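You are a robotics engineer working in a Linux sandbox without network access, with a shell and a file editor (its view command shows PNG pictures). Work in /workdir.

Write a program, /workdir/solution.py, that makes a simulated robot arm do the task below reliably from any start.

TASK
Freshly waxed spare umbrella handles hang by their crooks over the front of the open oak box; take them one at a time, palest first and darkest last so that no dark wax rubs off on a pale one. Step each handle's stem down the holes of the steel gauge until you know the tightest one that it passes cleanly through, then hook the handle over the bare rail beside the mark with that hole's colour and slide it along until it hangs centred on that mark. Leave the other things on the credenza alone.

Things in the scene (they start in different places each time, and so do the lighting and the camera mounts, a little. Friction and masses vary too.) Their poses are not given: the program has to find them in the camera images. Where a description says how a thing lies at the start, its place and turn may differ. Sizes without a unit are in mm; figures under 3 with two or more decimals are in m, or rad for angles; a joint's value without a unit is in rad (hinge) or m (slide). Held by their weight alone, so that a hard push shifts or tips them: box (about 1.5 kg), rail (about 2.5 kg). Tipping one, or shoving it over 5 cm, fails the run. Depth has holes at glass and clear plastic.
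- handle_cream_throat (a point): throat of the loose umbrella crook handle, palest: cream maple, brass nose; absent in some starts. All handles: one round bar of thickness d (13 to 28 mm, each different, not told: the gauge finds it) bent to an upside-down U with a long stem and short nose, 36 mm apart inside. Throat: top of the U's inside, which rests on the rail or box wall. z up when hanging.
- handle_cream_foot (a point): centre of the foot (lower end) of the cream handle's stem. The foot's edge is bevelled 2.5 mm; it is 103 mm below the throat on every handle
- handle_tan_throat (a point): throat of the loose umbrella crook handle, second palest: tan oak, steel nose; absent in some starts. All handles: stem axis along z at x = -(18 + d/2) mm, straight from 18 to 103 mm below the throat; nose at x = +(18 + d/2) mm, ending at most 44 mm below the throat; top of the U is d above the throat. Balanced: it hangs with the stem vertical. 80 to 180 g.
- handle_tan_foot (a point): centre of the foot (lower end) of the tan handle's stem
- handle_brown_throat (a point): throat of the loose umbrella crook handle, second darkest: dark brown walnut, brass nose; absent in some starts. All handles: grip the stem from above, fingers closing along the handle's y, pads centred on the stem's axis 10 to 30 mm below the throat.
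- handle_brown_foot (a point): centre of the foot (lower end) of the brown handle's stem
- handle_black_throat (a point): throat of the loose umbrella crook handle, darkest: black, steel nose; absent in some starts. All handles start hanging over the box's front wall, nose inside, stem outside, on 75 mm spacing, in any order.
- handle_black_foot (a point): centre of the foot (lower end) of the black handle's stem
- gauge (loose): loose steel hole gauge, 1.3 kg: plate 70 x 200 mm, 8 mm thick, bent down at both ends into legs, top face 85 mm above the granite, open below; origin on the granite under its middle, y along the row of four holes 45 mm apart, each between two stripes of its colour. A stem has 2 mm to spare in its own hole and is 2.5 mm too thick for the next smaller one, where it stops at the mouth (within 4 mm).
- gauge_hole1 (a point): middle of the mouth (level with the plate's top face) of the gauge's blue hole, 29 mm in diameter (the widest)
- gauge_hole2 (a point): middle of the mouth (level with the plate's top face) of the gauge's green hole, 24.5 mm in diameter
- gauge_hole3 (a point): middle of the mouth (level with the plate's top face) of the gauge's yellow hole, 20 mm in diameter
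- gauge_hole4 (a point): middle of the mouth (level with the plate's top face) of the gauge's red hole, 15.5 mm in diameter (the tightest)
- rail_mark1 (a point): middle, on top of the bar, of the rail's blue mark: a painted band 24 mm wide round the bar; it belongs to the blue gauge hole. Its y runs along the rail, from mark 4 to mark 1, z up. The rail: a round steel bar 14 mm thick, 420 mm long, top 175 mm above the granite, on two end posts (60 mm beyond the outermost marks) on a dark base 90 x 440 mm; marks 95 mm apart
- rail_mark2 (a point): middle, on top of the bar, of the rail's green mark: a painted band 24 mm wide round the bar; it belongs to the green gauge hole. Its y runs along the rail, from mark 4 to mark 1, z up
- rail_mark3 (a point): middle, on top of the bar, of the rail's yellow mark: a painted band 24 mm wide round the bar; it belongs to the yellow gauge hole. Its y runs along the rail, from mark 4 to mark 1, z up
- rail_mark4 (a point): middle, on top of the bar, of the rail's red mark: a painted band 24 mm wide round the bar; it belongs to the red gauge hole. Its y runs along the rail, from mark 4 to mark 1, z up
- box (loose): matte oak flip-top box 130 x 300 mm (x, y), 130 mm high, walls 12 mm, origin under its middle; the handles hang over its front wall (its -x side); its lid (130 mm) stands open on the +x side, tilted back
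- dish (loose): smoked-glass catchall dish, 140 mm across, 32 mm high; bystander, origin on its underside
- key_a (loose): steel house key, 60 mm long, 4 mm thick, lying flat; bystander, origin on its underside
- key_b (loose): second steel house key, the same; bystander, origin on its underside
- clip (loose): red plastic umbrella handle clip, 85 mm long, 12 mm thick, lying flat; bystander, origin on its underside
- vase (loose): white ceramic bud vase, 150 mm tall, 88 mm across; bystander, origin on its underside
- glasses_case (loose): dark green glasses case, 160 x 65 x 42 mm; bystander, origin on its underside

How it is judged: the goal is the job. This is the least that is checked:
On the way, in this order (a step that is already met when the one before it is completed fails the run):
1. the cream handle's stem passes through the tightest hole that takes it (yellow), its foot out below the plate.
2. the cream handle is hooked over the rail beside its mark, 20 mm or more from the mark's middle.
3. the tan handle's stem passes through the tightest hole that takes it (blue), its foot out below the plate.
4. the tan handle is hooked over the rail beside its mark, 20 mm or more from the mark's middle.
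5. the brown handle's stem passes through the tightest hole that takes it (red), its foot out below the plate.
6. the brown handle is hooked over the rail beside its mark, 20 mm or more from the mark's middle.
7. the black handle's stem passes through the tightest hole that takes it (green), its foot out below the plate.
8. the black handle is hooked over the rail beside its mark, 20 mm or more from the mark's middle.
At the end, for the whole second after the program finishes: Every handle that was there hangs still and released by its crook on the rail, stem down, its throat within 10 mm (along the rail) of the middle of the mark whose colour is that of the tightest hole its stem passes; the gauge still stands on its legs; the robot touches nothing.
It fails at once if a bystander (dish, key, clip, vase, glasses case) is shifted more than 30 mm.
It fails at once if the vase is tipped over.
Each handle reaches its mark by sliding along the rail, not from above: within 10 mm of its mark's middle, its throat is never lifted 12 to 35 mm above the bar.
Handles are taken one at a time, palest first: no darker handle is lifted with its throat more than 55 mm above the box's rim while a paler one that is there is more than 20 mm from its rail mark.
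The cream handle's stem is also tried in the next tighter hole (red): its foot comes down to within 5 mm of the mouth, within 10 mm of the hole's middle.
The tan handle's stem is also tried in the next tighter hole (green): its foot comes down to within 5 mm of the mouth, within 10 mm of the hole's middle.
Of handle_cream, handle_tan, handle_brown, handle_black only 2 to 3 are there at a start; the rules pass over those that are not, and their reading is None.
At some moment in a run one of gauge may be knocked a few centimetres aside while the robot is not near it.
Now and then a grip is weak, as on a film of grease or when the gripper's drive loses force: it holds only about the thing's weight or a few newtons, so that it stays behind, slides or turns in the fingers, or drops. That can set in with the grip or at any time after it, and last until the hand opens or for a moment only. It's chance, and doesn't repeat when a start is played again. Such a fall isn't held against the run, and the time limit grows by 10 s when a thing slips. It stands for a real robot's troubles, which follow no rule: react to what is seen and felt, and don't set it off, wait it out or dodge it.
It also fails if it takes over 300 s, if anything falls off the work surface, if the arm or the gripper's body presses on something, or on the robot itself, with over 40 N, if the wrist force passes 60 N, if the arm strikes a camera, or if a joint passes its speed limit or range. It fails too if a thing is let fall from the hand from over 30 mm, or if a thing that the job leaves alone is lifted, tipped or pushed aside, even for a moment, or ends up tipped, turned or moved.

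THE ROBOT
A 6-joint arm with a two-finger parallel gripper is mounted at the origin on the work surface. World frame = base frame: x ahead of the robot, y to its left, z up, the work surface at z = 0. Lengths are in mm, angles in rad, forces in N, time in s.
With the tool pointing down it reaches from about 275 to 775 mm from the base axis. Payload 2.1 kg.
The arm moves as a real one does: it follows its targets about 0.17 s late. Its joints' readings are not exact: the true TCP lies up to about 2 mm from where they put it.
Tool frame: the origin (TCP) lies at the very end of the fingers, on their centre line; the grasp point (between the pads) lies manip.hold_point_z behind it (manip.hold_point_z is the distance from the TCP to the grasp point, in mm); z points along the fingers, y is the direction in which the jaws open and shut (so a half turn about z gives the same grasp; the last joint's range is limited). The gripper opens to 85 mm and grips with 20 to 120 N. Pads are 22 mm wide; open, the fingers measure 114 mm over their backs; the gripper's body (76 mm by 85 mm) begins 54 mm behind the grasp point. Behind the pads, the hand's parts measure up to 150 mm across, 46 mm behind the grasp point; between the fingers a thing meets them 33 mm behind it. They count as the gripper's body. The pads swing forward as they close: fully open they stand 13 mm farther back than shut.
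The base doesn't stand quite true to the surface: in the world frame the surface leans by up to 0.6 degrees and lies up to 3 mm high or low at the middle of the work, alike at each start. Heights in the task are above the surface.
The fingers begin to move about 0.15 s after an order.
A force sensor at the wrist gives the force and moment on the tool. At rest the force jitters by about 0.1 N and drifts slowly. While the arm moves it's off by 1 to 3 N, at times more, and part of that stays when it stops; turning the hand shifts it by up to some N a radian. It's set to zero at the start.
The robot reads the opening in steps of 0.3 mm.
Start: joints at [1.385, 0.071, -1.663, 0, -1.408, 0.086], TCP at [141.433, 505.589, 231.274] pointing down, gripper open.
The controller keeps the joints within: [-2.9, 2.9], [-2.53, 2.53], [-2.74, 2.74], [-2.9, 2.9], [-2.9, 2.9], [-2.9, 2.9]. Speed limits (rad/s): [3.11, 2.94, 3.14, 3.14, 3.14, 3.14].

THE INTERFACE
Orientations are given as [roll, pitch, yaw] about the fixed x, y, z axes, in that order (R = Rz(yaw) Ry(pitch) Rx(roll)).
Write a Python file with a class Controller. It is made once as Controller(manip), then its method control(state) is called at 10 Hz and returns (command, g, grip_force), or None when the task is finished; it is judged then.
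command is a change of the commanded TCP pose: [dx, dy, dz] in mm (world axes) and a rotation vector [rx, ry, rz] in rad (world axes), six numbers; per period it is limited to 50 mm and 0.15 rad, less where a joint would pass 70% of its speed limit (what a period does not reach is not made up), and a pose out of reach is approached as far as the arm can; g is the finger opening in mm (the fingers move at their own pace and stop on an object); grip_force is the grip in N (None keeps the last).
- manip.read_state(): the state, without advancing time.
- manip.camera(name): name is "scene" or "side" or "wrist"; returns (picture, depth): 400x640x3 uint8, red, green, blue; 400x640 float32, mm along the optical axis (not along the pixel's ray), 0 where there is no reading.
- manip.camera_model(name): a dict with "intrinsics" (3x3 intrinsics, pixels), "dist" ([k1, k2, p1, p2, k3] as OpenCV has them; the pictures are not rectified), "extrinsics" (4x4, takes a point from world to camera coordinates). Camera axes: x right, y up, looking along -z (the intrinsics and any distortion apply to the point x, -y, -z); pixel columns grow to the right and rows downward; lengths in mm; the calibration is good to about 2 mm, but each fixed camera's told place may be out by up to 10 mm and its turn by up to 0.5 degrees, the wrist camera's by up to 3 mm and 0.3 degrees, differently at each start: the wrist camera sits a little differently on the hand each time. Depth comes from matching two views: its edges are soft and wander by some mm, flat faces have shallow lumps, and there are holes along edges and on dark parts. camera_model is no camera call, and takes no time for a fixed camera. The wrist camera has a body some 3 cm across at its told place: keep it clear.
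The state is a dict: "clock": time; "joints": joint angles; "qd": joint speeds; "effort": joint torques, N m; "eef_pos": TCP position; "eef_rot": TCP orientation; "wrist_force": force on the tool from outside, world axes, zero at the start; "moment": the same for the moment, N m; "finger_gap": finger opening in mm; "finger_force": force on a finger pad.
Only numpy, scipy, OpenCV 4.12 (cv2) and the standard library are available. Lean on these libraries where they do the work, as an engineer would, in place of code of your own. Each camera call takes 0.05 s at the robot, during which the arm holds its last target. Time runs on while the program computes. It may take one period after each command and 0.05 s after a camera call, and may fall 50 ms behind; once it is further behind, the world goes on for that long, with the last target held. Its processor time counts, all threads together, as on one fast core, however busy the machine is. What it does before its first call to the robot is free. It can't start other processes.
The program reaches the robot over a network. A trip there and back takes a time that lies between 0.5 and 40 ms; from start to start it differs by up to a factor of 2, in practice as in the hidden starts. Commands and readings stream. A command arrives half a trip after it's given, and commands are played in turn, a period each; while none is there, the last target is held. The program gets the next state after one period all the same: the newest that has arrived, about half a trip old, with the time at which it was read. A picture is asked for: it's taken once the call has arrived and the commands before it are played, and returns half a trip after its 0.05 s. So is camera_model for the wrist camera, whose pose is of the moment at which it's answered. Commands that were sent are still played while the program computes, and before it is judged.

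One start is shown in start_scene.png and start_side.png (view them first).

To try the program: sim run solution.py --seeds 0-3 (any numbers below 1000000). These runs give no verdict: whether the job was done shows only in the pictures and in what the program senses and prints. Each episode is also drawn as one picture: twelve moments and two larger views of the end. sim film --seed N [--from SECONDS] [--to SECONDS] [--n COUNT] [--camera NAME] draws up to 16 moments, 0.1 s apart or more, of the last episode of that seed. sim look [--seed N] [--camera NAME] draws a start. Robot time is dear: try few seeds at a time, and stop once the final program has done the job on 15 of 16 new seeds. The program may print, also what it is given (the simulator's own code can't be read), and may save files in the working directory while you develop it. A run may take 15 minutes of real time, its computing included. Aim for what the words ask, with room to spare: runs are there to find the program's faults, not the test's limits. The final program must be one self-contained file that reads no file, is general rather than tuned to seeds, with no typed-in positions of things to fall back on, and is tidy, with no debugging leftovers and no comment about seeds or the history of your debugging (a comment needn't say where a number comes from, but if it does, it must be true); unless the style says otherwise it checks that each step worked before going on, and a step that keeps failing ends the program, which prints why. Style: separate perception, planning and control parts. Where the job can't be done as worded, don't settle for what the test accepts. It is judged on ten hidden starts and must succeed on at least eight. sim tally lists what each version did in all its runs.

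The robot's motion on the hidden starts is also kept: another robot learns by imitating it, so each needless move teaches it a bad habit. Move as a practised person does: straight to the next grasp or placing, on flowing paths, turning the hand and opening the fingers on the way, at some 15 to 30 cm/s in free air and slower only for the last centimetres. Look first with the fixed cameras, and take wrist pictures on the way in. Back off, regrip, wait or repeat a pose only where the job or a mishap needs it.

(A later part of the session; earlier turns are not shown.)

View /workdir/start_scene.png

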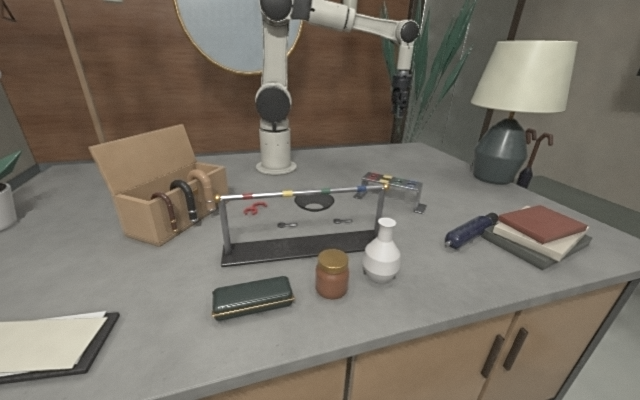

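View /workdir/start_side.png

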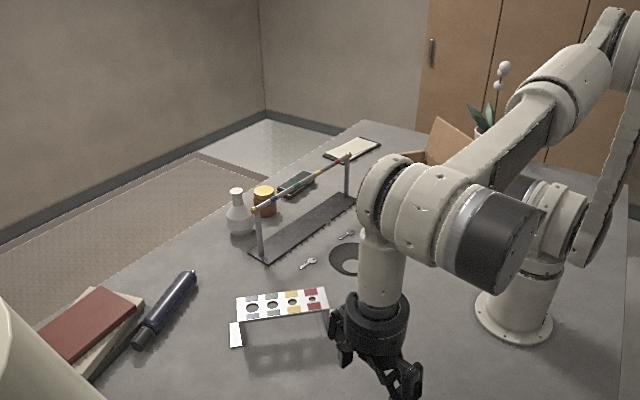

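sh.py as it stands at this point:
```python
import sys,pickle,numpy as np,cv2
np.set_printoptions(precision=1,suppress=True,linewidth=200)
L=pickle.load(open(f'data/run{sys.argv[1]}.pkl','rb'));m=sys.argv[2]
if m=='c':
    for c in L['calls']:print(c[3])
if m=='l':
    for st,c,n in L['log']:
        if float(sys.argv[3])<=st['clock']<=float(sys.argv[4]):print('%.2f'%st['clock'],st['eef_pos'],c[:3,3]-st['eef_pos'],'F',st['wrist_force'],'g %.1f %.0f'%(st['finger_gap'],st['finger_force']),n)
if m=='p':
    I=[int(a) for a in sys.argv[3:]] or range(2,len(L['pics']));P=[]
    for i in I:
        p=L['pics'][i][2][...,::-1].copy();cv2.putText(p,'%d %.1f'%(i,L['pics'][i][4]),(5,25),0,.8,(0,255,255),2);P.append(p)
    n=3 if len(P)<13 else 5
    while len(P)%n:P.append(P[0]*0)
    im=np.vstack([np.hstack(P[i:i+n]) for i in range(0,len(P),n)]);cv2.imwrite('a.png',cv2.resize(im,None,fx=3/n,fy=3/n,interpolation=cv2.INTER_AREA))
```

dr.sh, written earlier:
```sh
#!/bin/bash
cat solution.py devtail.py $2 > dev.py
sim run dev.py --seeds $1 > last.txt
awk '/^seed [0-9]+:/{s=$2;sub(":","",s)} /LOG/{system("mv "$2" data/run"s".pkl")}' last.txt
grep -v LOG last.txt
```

```bash
cd /workdir; cat > inj.py <<'E'

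_SEED={184402:0,208527:1,164000:2,173759:3,190083:4,184921:5,203157:6,189538:7}
_K2=Controller
class Controller(_K2):
    def __init__(s,m):
        _K2.__init__(s,m);s.ev=list(eval(open('events.txt').read())[_SEED[int(abs(m.camera_model('scene')['extrinsics'][0][3])*1000)]]);s.n=0;s.act=None
    def control(s,st):
        r=_K2.control(s,st)
        if r is None:return r
        ph=_L['log'][-1][2]
        if s.act is None and s.ev and s.ev[0][1] in ph and len(s.plan.hung)==s.ev[0][0]:
            s.n+=1
            if s.n>=s.ev[0][2]:
                e=s.ev.pop(0);s.n=0;s.act=[st['finger_gap']+e[3],e[4]];print('INJECT',e,round(st['clock'],1))
        if s.act:
            s.act[1]-=1
            if r[1]>0 or s.act[1]<0:s.act=None
            else:return r[0],s.act[0],20
        return r
E
cat > events.txt <<'E'
{0:[(0,'gauge/carry',11,6,4)],
 1:[(0,'try_hole/feel_down',15,4,4),(1,'gauge/carry',8,0.9,999)],
 2:[(0,'lift',1,1.6,999),(1,'gauge/carry',16,6,4)],
 3:[(0,'try_hole/feel_down',22,6,4),(1,'hook/carry',3,1.2,999)]}
E
time ./dr.sh 0-3 inj.py
```

```text
seed 0: ran (18.52 s, 1.49 s of it while the program computed)
  peaks (forces smoothed over 0.04 s; joint_speed as a share of its limit): {'wrist_N': 2.52, 'joint_speed': 0.31}
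  printed:
    INJECT (0, 'gauge/carry', 11, 6, 4) 7.2
    The cream handle needs a new grip: it left the fingers.
    Stopped: the cream handle has dropped and is not found.
seed 1: ran (32.66 s, 0.46 s of it while the program computed)
  peaks (forces smoothed over 0.04 s; joint_speed as a share of its limit): {'wrist_N': 30.78, 'joint_speed': 0.34}
  printed:
    INJECT (0, 'try_hole/feel_down', 15, 4, 4) 10.9
    The cream handle needs a new grip: it left the fingers.
    The cream handle passes the yellow hole.
    The cream handle stops at the red hole.
    Stopped: the arm does not reach its target.
seed 2: ran (34.09 s, 1.27 s of it while the program computed)
  peaks (forces smoothed over 0.04 s; joint_speed as a share of its limit): {'wrist_N': 4.12, 'joint_speed': 0.31}
  printed:
    INJECT (0, 'lift', 1, 1.6, 999) 5.9
    The brown handle passes the red hole.
    The brown handle hangs 0.9 mm from the middle of the red mark.
    INJECT (1, 'gauge/carry', 16, 6, 4) 24.8
    The black handle needs a new grip: it left the fingers.
    Stopped: the black handle has dropped and is not found.
seed 3: stopped at 78.53 s: the program stopped with an error, or used up its computing time (78.53 s, 0.68 s of it while the program computed)
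  peaks (forces smoothed over 0.04 s; joint_speed as a share of its limit): {'wrist_N': 11.31, 'joint_speed': 0.36}
  printed:
    Traceback (most recent call last):
      File "/workdir/dev.py", line 1310, in control
        r=_K2.control(s,st)
      File "/workdir/dev.py", line 1301, in control
    OSError: [Errno 27] File too large
    The cream handle passes the yellow hole.
    INJECT (0, 'try_hole/feel_down', 22, 6, 4) 13.7
    The cream handle needs a new grip: it left the fingers.
    The cream handle passes the yellow hole.
    The cream handle stops at the red hole.
    The cream handle hangs 0.6 mm from the middle of the yellow mark.
    The black handle passes the green hole.
    The black handle stops at the yellow hole.
    INJECT (1, 'hook/carry', 3, 1.2, 999) 70.7
    The black handle hangs 1.1 mm from the middle of the green mark.
seed 0 drawn, picture: /workdir/pics/film_26_0.png
seed 1 drawn, picture: /workdir/pics/film_26_1.png
seed 2 drawn, picture: /workdir/pics/film_26_2.png
seed 3 drawn, picture: /workdir/pics/film_26_3.png
4 run
mv: missing destination file operand after 'data/run3.pkl'
Try 'mv --help' for more information.

real	3m45.771s
user	0m0.077s
sys	0m0.028s
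```

```bash
cd /workdir; rm -f data/r_*; wc -l solution.py; for s in 0 1 2; do echo == $s; python3 sh.py $s c|tail -22; done;python3 sh.py 1 l 27 32; python3 sh.py 2 l 5.8 6.6; python3 sh.py 0 p 5 6 7 8 9; cp a.png b.png; python3 sh.py 2 p 12 13 14 15 16; cp a.png c.png; python3 sh.py 1 p 7 8 9 11 13 14
```

View /workdir/b.png

View /workdir/c.png

View /workdir/a.png

View /workdir/pics/film_26_3.png

```text
1264 solution.py
== 0
0.0 #1 survey 162ms ([ 491.7 -212.4    0.     0.     0.   -94.1], [689.3  32.2 175.    0.    0.    7. ], [436.8 186.8  85.    0.    0.   48.1], (220, 3))
3.2 #2 find_hanging 19ms ([ 603.2 -176.2  130.5   -1.3    0.9  -91.5], 17.1, [189. 172. 144.])
3.2 #2 find_hanging 16ms ([ 522.7 -170.4  131.    -0.8    0.1  -97.4], 13.2, [94. 67. 57.])
3.2 #2 find_handles 56ms (cream([ 603.2 -176.2  130.5   -1.3    0.9  -91.5], 17.1), brown([ 522.7 -170.4  131.    -0.8    0.1  -97.4], 13.2))
4.2 #3 find_hanging 16ms ([ 602.3 -175.1  131.2   -1.5    0.4  -92.5], 17.6, [210. 192. 162.])
6.2 #4 find_held 19ms [ -29.4    1.3  -27.6  179.6  -13.3 -179.9]
10.5 #5 find_hanging 7ms None
10.5 #5 find_caught 0ms None
10.5 #5 find_lying 556ms None
12.0 #6 find_hanging 3ms None
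12.0 #6 find_caught 0ms None
12.0 #6 find_lying 541ms None
13.6 #7 find_hanging 4ms None
13.6 #7 find_caught 4ms None
13.6 #7 find_lying 524ms None
15.5 #8 find_hanging 8ms None
15.5 #8 find_caught 4ms None
15.5 #8 find_lying 543ms None
16.9 #9 find_hanging 8ms None
16.9 #9 find_caught 0ms None
16.9 #9 find_lying 535ms None
== 1
8.0 #5 find_held 16ms [ -29.2   -2.1  -31.2 -179.9   -7.5  180. ]
8.0 #5 find_gauge 49ms [ 386.4  288.1   89.2    0.     0.  -119.8]
8.9 #6 find_held 16ms [ -29.3   -2.2  -31.3 -179.7   -7.5  180. ]
8.9 #6 find_gauge 51ms [ 386.   286.    89.4    0.     0.  -119.4]
11.3 #7 find_held 95ms [-27.2  -0.8  29.3 178.5 -19.5 179.9]
14.1 #8 find_hanging 4ms None
14.1 #8 find_hanging 23ms ([ 347.8  273.   102.9   -0.2    0.2 -128. ], 21.3, [180. 165. 139.])
14.1 #8 find_caught 27ms None
14.1 #8 find_lying 576ms None
15.5 #9 find_hanging 4ms None
15.5 #9 find_hanging 24ms ([ 349.1  272.3  104.5    0.6    0.  -128.2], 19.5, [178.5 164.  137. ])
15.5 #9 find_caught 28ms [ 349.1  272.3  104.5    0.6    0.  -128.2]
16.5 #10 find_hanging 28ms ([ 348.2  270.4  103.1    3.6   -0.1 -123.6], 22.1, [184. 168. 141.])
19.0 #11 find_held 23ms [ -19.2   -2.1  -10.1 -178.7  -22.5  179.3]
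20.4 #12 find_held 19ms [ -19.1   -1.8   -9.9 -179.6  -23.2  179.3]
20.4 #12 find_gauge 48ms [ 391.3  296.4   89.6    0.     0.  -121.1]
21.4 #13 find_held 19ms [ -18.9   -1.7   -9.8 -179.9  -23.   179.3]
21.4 #13 find_gauge 47ms [ 392.1  297.1   89.5    0.     0.  -120.5]
23.7 #14 find_held 16ms [ -19.1   -1.7   -9.8 -179.9  -23.2  179.4]
26.3 #15 find_held 15ms [ -18.8   -1.7   -9.7 -179.9  -23.4  179.4]
28.4 #16 find_held 12ms [ -18.8   -1.9   -9.8 -179.9  -23.   179.5]
28.4 #16 find_rail 3ms [625.2 110.6 176.7   0.3   0.   -3.6]
== 2
9.4 #5 find_held 16ms [ -26.4    0.3  -31.7 -179.9   -7.4 -180. ]
9.4 #5 find_gauge 31ms [355.4 394.3  89.8   0.    0.  -52.5]
10.4 #6 find_held 16ms [ -26.7    0.2  -31.9  179.9   -7.5 -180. ]
10.4 #6 find_gauge 41ms [354.8 393.1  89.9   0.    0.  -52.4]
12.8 #7 find_held 20ms [ -26.7    0.1  -31.7 -179.9   -7.7 -180. ]
15.9 #8 find_held 11ms [ -26.6    0.3  -31.6 -179.8   -7.5 -180. ]
15.9 #8 find_rail 15ms [651.2  13.7 175.5   0.2   0.    2. ]
19.9 #9 find_hanging 16ms ([ 653.5 -127.9  175.3   -0.4    8.7 -179.2], 12.8, [81. 59. 50.])
21.4 #10 find_hanging 15ms ([ 386.1 -231.9  133.1   -0.4    0.3 -127.1], 21.6, [66. 59. 53.])
23.3 #11 find_held 23ms [ -32.2    0.4  -29.7  180.    -7.1 -180. ]
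27.7 #12 find_hanging 8ms None
27.7 #12 find_caught 0ms None
27.7 #12 find_lying 530ms None
29.0 #13 find_hanging 7ms None
29.0 #13 find_caught 0ms None
29.0 #13 find_lying 530ms None
30.9 #14 find_hanging 4ms None
30.9 #14 find_caught 3ms None
30.9 #14 find_lying 582ms None
32.5 #15 find_hanging 8ms None
32.5 #15 find_caught 0ms None
32.5 #15 find_lying 532ms None
27.08 [361.6 298.1 212.7] [ 53.8 -38.9  19.7] F [-1.4  0.5 -0.6] g 15.7 78 sort/hook/carry/follow
27.18 [381.7 283.9 220.6] [ 54.7 -39.5  19.3] F [-1.6  0.4 -0.9] g 15.7 78 sort/hook/carry/follow
27.28 [402.3 269.  228.7] [ 55.1 -39.4  18.8] F [-1.8 -0.  -0.6] g 15.7 78 sort/hook/carry/follow
27.38 [423.2 254.1 236.7] [ 55.3 -39.3  18.3] F [-0.8  1.2  0.9] g 15.7 78 sort/hook/carry/follow
27.48 [444.2 239.3 244.3] [ 55.3 -39.3  18.2] F [-1.2  0.5 -1. ] g 15.7 78 sort/hook/carry/follow
27.58 [465.2 224.5 251.8] [ 55.4 -39.2  18.2] F [-1.   1.3 -0.9] g 15.7 78 sort/hook/carry/follow
27.68 [486.2 209.7 259.3] [ 55.5 -39.2  17.7] F [-0.  -0.6  0.8] g 15.7 78 sort/hook/carry/follow
27.78 [507.4 195.  266.8] [ 55.6 -39.5  15.8] F [-2.1  0.1 -0.5] g 15.7 78 sort/hook/carry/follow
27.88 [528.6 180.2 274. ] [ 56.  -39.9  12.5] F [-1.3 -0.7 -0.8] g 15.7 78 sort/hook/carry/follow
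27.98 [549.7 165.2 280.5] [ 56.7 -40.2   8.8] F [-0.1 -0.5 -1.7] g 15.7 78 sort/hook/carry/follow
28.08 [570.8 150.  285.5] [ 53.8 -37.8   5.8] F [ 0.3  0.4 -0.4] g 15.7 78 sort/hook/sight_rail/arrive
28.18 [592.3 134.8 289.1] [ 43.2 -30.3   3.4] F [-2.1  0.8 -0.3] g 15.7 78 sort/hook/sight_rail/arrive
28.28 [611.8 120.7 291.3] [ 27.3 -18.7   1.6] F [ 0.  -1.9 -0.5] g 15.7 78 sort/hook/sight_rail/arrive
28.38 [626.5 109.8 292.4] [ 9.7 -8.7 -2.2] F [-0.2 -1.7 -1. ] g 15.7 78 sort/hook/follow
28.55 [636.9 102.7 292.8] [ -6.7  -3.5 -12.1] F [-0.3 -0.5 -0.8] g 15.7 78 sort/hook/follow
28.65 [637.1 102.3 291.4] [-12.8  -5.  -28.5] F [-0.8 -0.5  0.1] g 15.7 78 sort/hook/follow
28.75 [633.5 101.1 285.1] [-11.7  -4.8 -43.8] F [-1.1  0.2  0.8] g 15.7 78 sort/hook/follow
28.85 [628.4  99.3 273.1] [ -5.1  -3.1 -50.8] F [-0.5 -0.5  0.1] g 15.7 78 sort/hook/follow
28.95 [624.5  97.8 255.9] [  1.5  -1.8 -47.7] F [-1.7  0.4 -0.2] g 15.7 78 sort/hook/follow
29.05 [623.3  97.1 237.3] [  6.   -1.3 -40.2] F [ 0.3  0.7 -2.2] g 15.7 78 sort/hook/follow
29.15 [624.6  96.8 221. ] [  7.9  -1.2 -34.1] F [-1.   0.3 -1.4] g 15.7 78 sort/hook/follow
29.25 [627.5  96.4 206.9] [  7.4  -1.  -29. ] F [-1.8  0.9 -1.9] g 15.7 78 sort/hook/follow
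29.35 [630.7  96.  194.7] [  5.5  -0.6 -23.1] F [-0.4  0.2 -1. ] g 15.7 78 sort/hook/arrive
29.45 [633.4  95.7 184.4] [  3.1  -0.3 -16. ] F [-0.3  0.4 -0.9] g 15.7 78 sort/hook/arrive
29.55 [635.1  95.5 176.3] [ 1.4 -0.2 -8.9] F [-0.3  0.5 -1.3] g 15.7 78 sort/hook/arrive
29.65 [635.9  95.5 173.3] [ 0.7 -0.1 -5.9] F [-6.8  0.4 31.4] g 15.7 93 sort/hook/arrive
29.75 [637.4  95.6 172.8] [-0.9 -0.3 -5.4] F [-1.6 -1.6 16.3] g 15.7 84 sort/hook/arrive
29.85 [638.   95.7 172. ] [-1.5 -0.3 -4.6] F [-1.1  0.1 27.4] g 15.7 89 sort/hook/arrive
29.95 [638.   95.7 172. ] [-1.5 -0.3 -4.6] F [-1.8  0.1 27.3] g 15.7 89 sort/hook/arrive
30.05 [638.1  95.7 172. ] [-1.5 -0.3 -4.6] F [-2.5 -0.3 27.6] g 15.7 88 sort/hook/arrive
30.15 [638.1  95.7 172. ] [-1.5 -0.3 -4.6] F [-2.5 -0.2 27.7] g 15.7 88 sort/hook/arrive
30.25 [638.1  95.7 172. ] [-1.5 -0.3 -4.6] F [-2.5 -0.1 27.6] g 15.7 88 sort/hook/arrive
30.35 [638.4  95.7 171.8] [-1.9 -0.3 -4.4] F [-0.6 -0.7 23.3] g 15.7 87 sort/hook/arrive
30.45 [638.4  95.7 171.8] [-1.9 -0.3 -4.4] F [-0.6 -0.5 23. ] g 15.7 87 sort/hook/arrive
30.55 [638.4  95.7 171.8] [-1.9 -0.3 -4.4] F [-0.6 -0.5 23.4] g 15.7 87 sort/hook/arrive
30.65 [638.4  95.7 171.8] [-1.9 -0.3 -4.4] F [-0.5 -0.5 23.6] g 15.7 87 sort/hook/arrive
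30.75 [638.4  95.7 171.8] [-1.9 -0.3 -4.4] F [-0.8 -0.6 23.3] g 15.7 87 sort/hook/arrive
30.85 [638.4  95.7 171.8] [-1.9 -0.3 -4.4] F [-0.8 -0.7 23.3] g 15.7 87 sort/hook/arrive
30.95 [638.4  95.7 171.8] [-1.9 -0.3 -4.4] F [-0.7 -0.5 23.2] g 15.7 87 sort/hook/arrive
31.05 [638.4  95.7 171.8] [-1.9 -0.3 -4.4] F [-0.8 -0.5 23. ] g 15.7 87 sort/hook/arrive
31.15 [638.4  95.7 171.8] [-1.9 -0.3 -4.4] F [-0.7 -0.3 23.2] g 15.7 87 sort/hook/arrive
31.25 [638.4  95.7 171.8] [-1.9 -0.3 -4.4] F [-0.5 -0.4 23.2] g 15.7 87 sort/hook/arrive
31.35 [638.4  95.7 171.8] [-1.9 -0.3 -4.4] F [-0.6 -0.5 23.4] g 15.7 87 
5.82 [ 524.4 -296.3   96.1] [-0.3 -0.  -0.8] F [-0.2 -0.   2.1] g 11.7 78 sort/grip/close_on/set_fingers
5.92 [ 524.4 -296.3   96.1] [-0.3 -0.   1.7] F [-0.5 -0.1  2.6] g 11.7 78 sort/lift/follow
6.02 [ 524.4 -296.3   96.1] [-0.3 -0.   9.2] F [-0.5 -0.1  3.3] g 11.7 78 sort/lift/follow
6.12 [ 523.8 -296.1   96.2] [ 0.2 -0.2 21.6] F [-0.  -0.3 -0.4] g 13.4 7 sort/lift/follow
6.22 [ 522.8 -295.9   99.9] [ 1.3 -0.5 32.9] F [ 0.1 -0.5 -1.9] g 13.4 4 sort/lift/follow
6.32 [ 523.3 -296.   110.1] [ 0.7 -0.3 39.6] F [-0.1 -0.2 -1.4] g 13.4 4 sort/gauge/carry/follow
6.47 [ 524.7 -296.5  130.1] [-0.6  0.2 40.2] F [ 0.6  0.4 -0.4] g 13.4 4 sort/gauge/carry/follow
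6.58 [ 523.9 -296.1  141.3] [ 0.2 -0.2 53.3] F [ 0.7 -0.5 -3.3] g 13.4 4 sort/gauge/carry/follow
Traceback (most recent call last):
  File "/workdir/sh.py", line 12, in <module>
    p=L['pics'][i][2][...,::-1].copy();cv2.putText(p,'%d %.1f'%(i,L['pics'][i][4]),(5,25),0,.8,(0,255,255),2);P.append(p)
      ~~~~~~~~~^^^
IndexError: list index out of range
```

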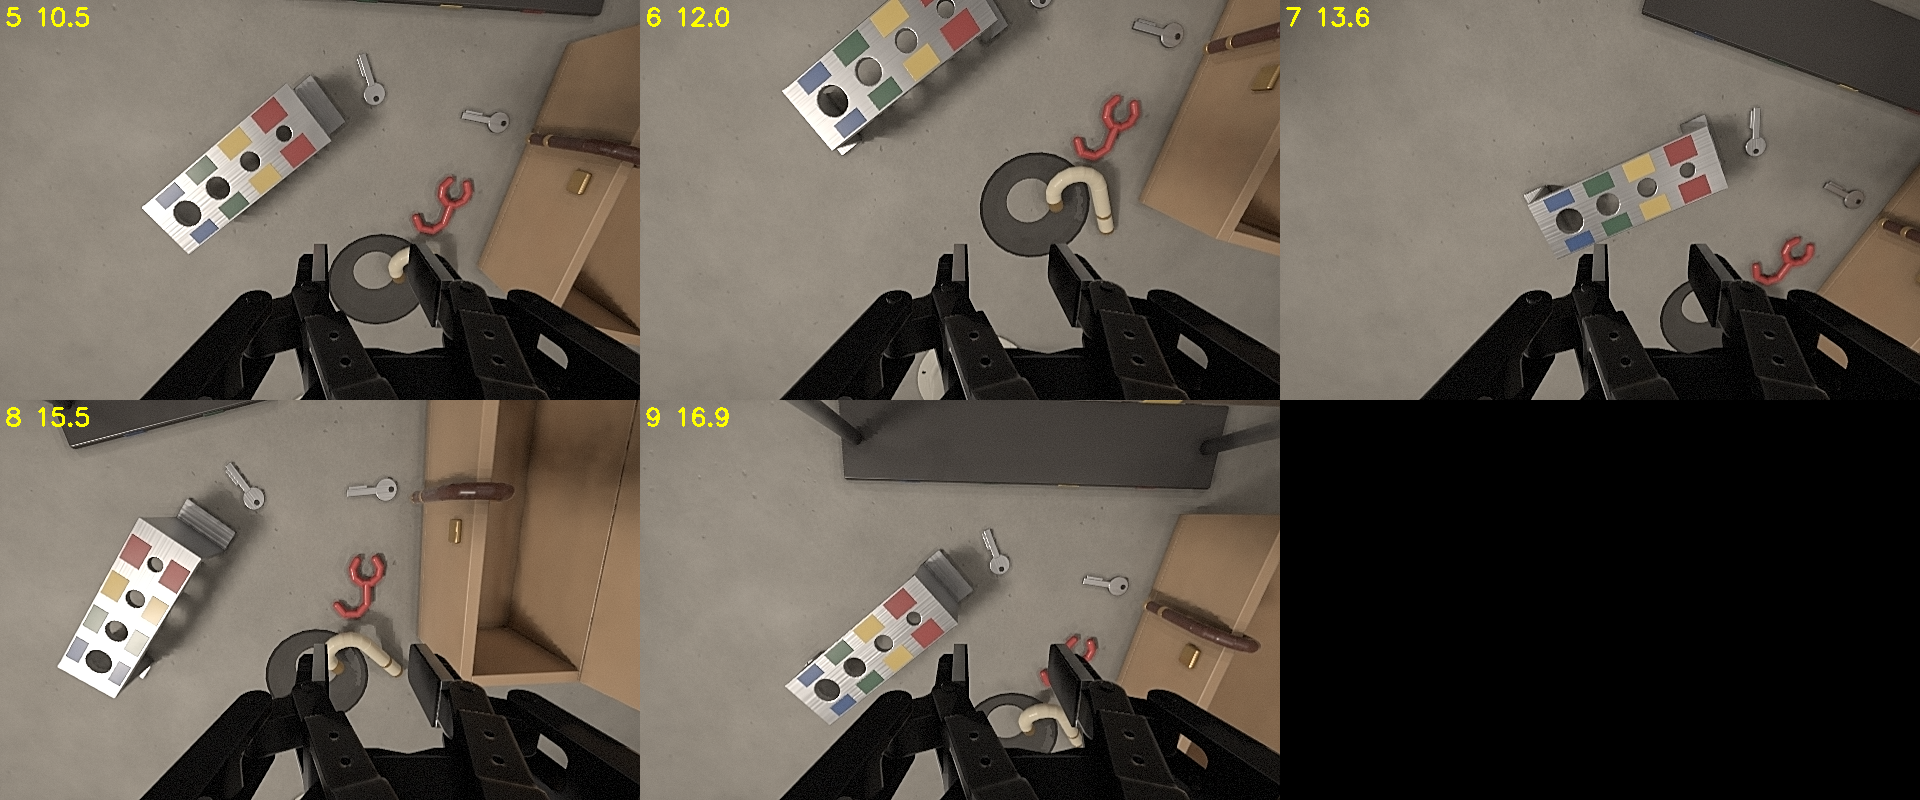

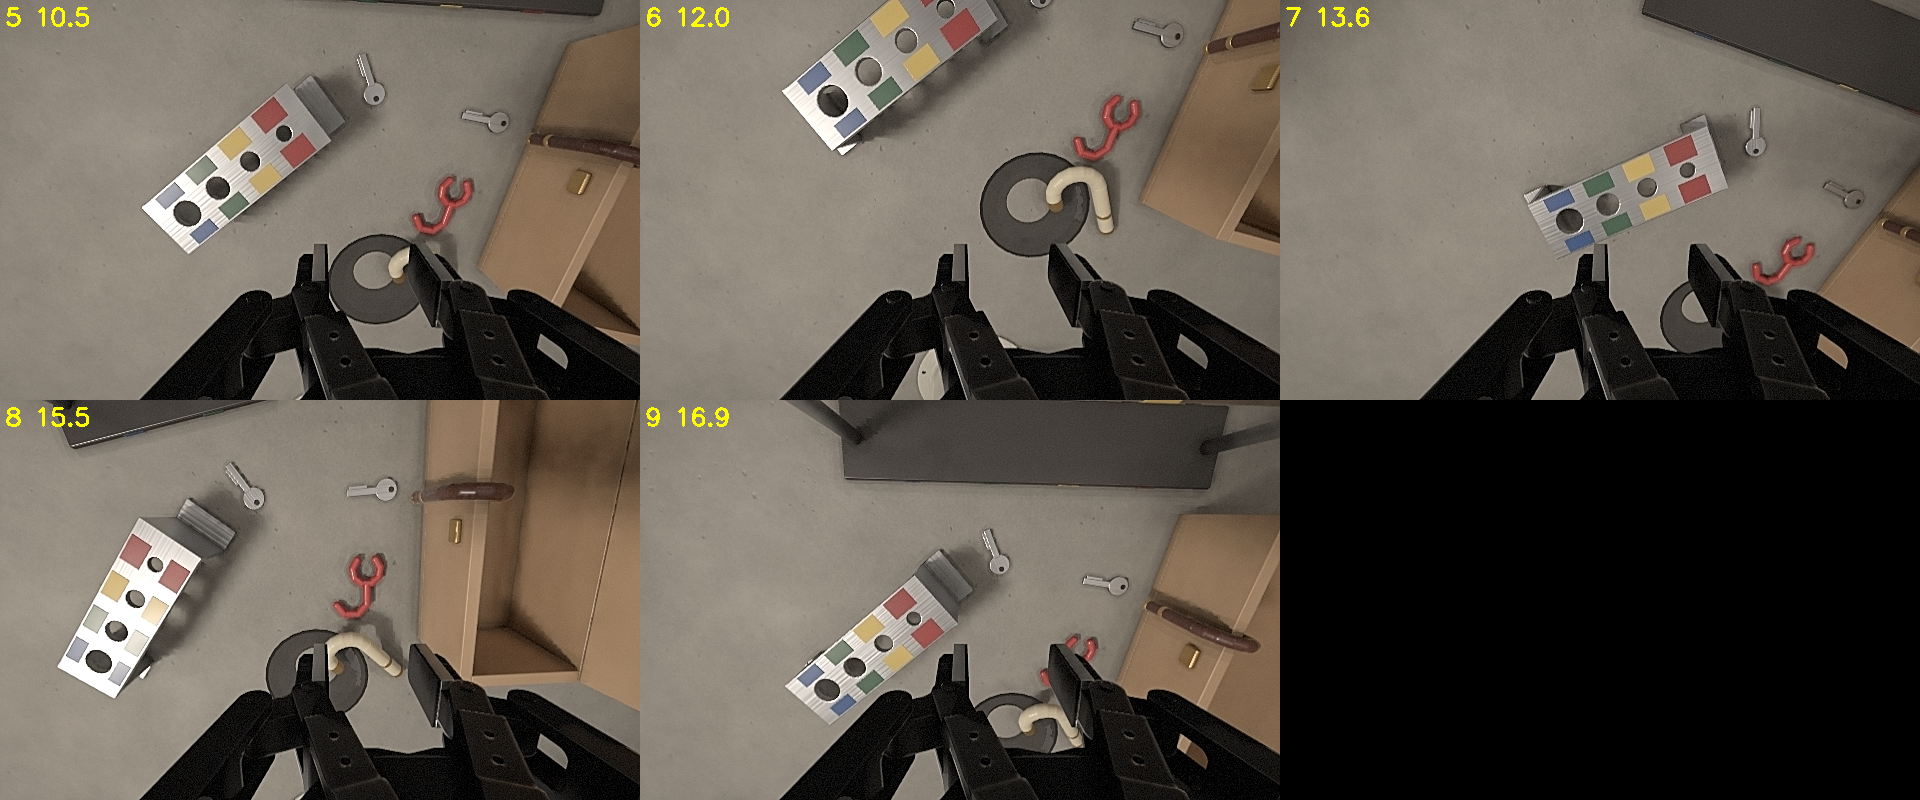

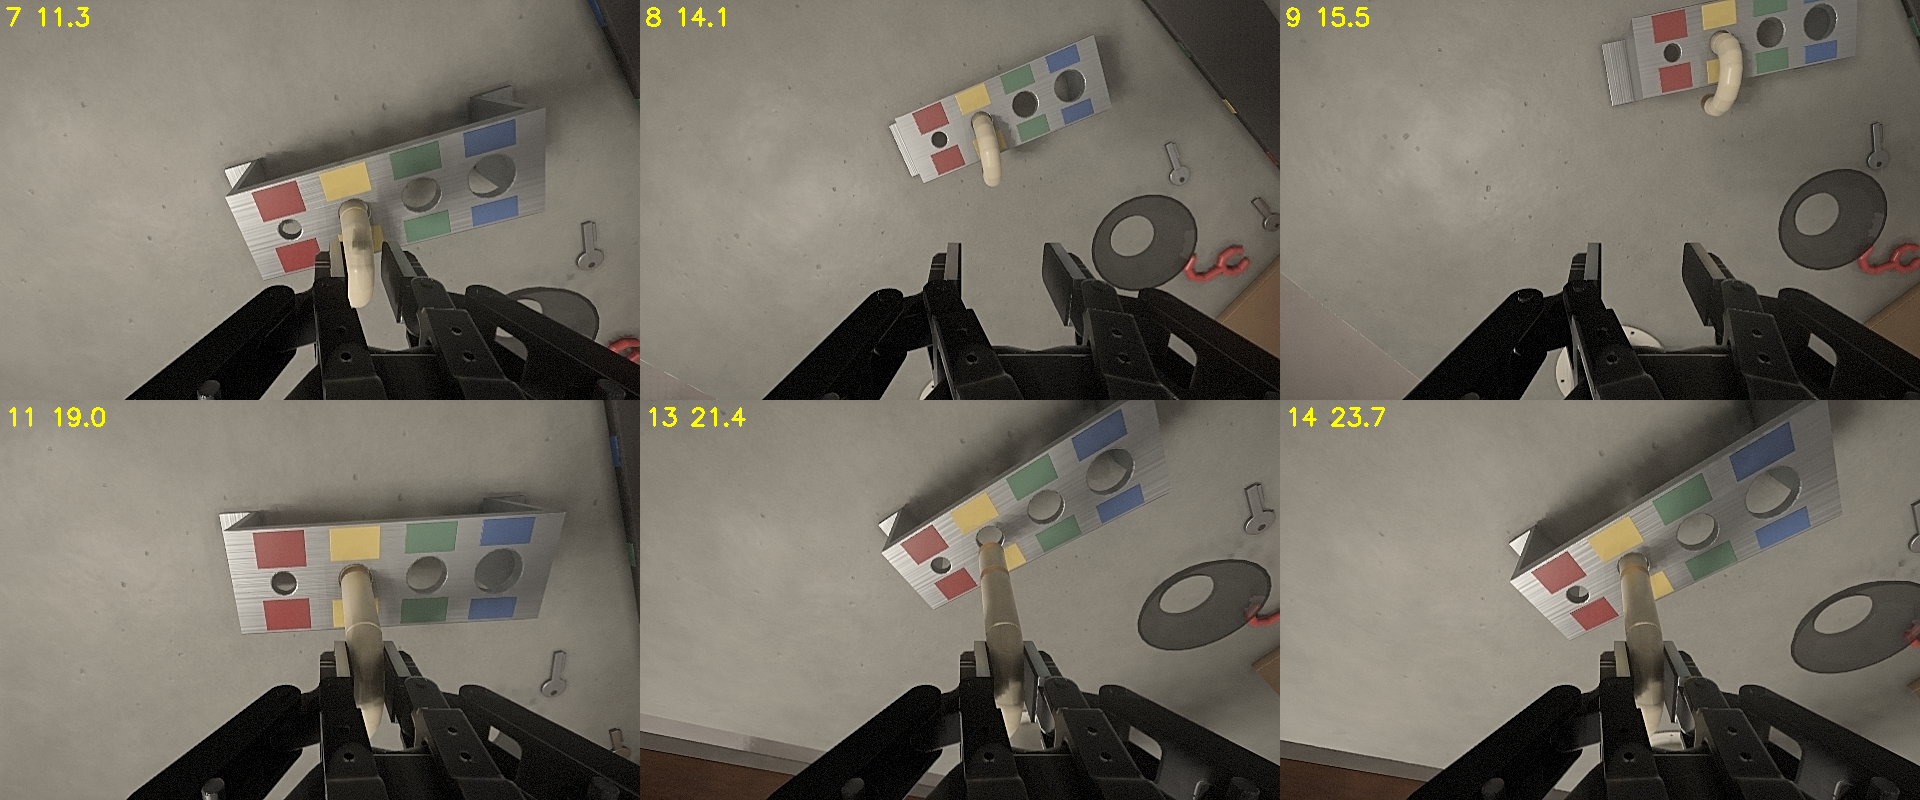

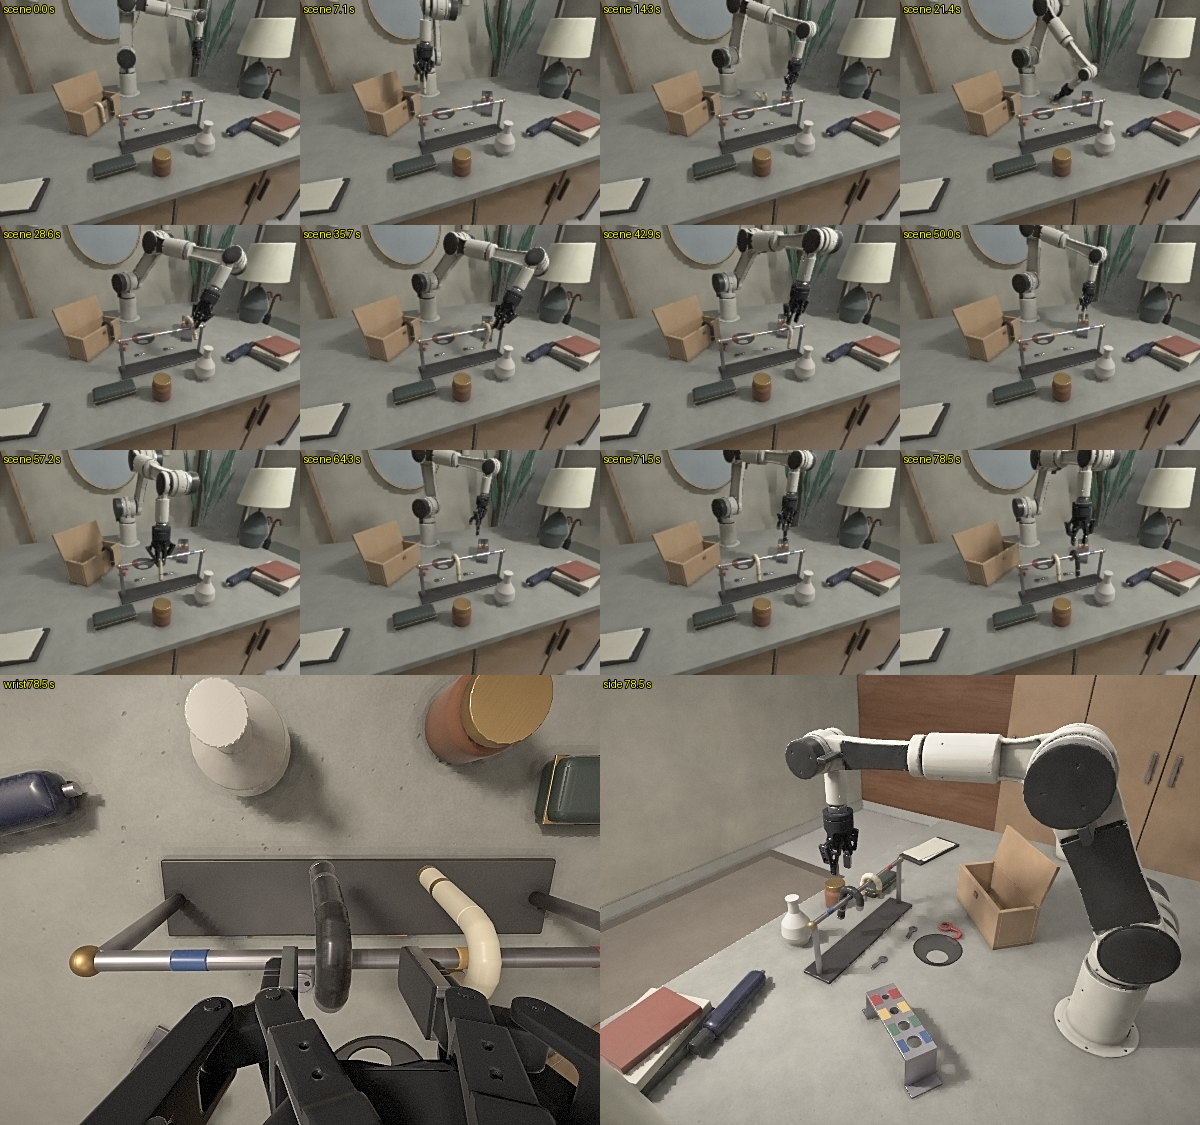

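```bash
cd /workdir; python3 sh.py 2 p 12 13 14 15; sim film --seed 2 --from 24.8 --to 27 --n 8 --camera scene
```

View /workdir/a.png

```text
picture: /workdir/pics/part_2_2.png
```

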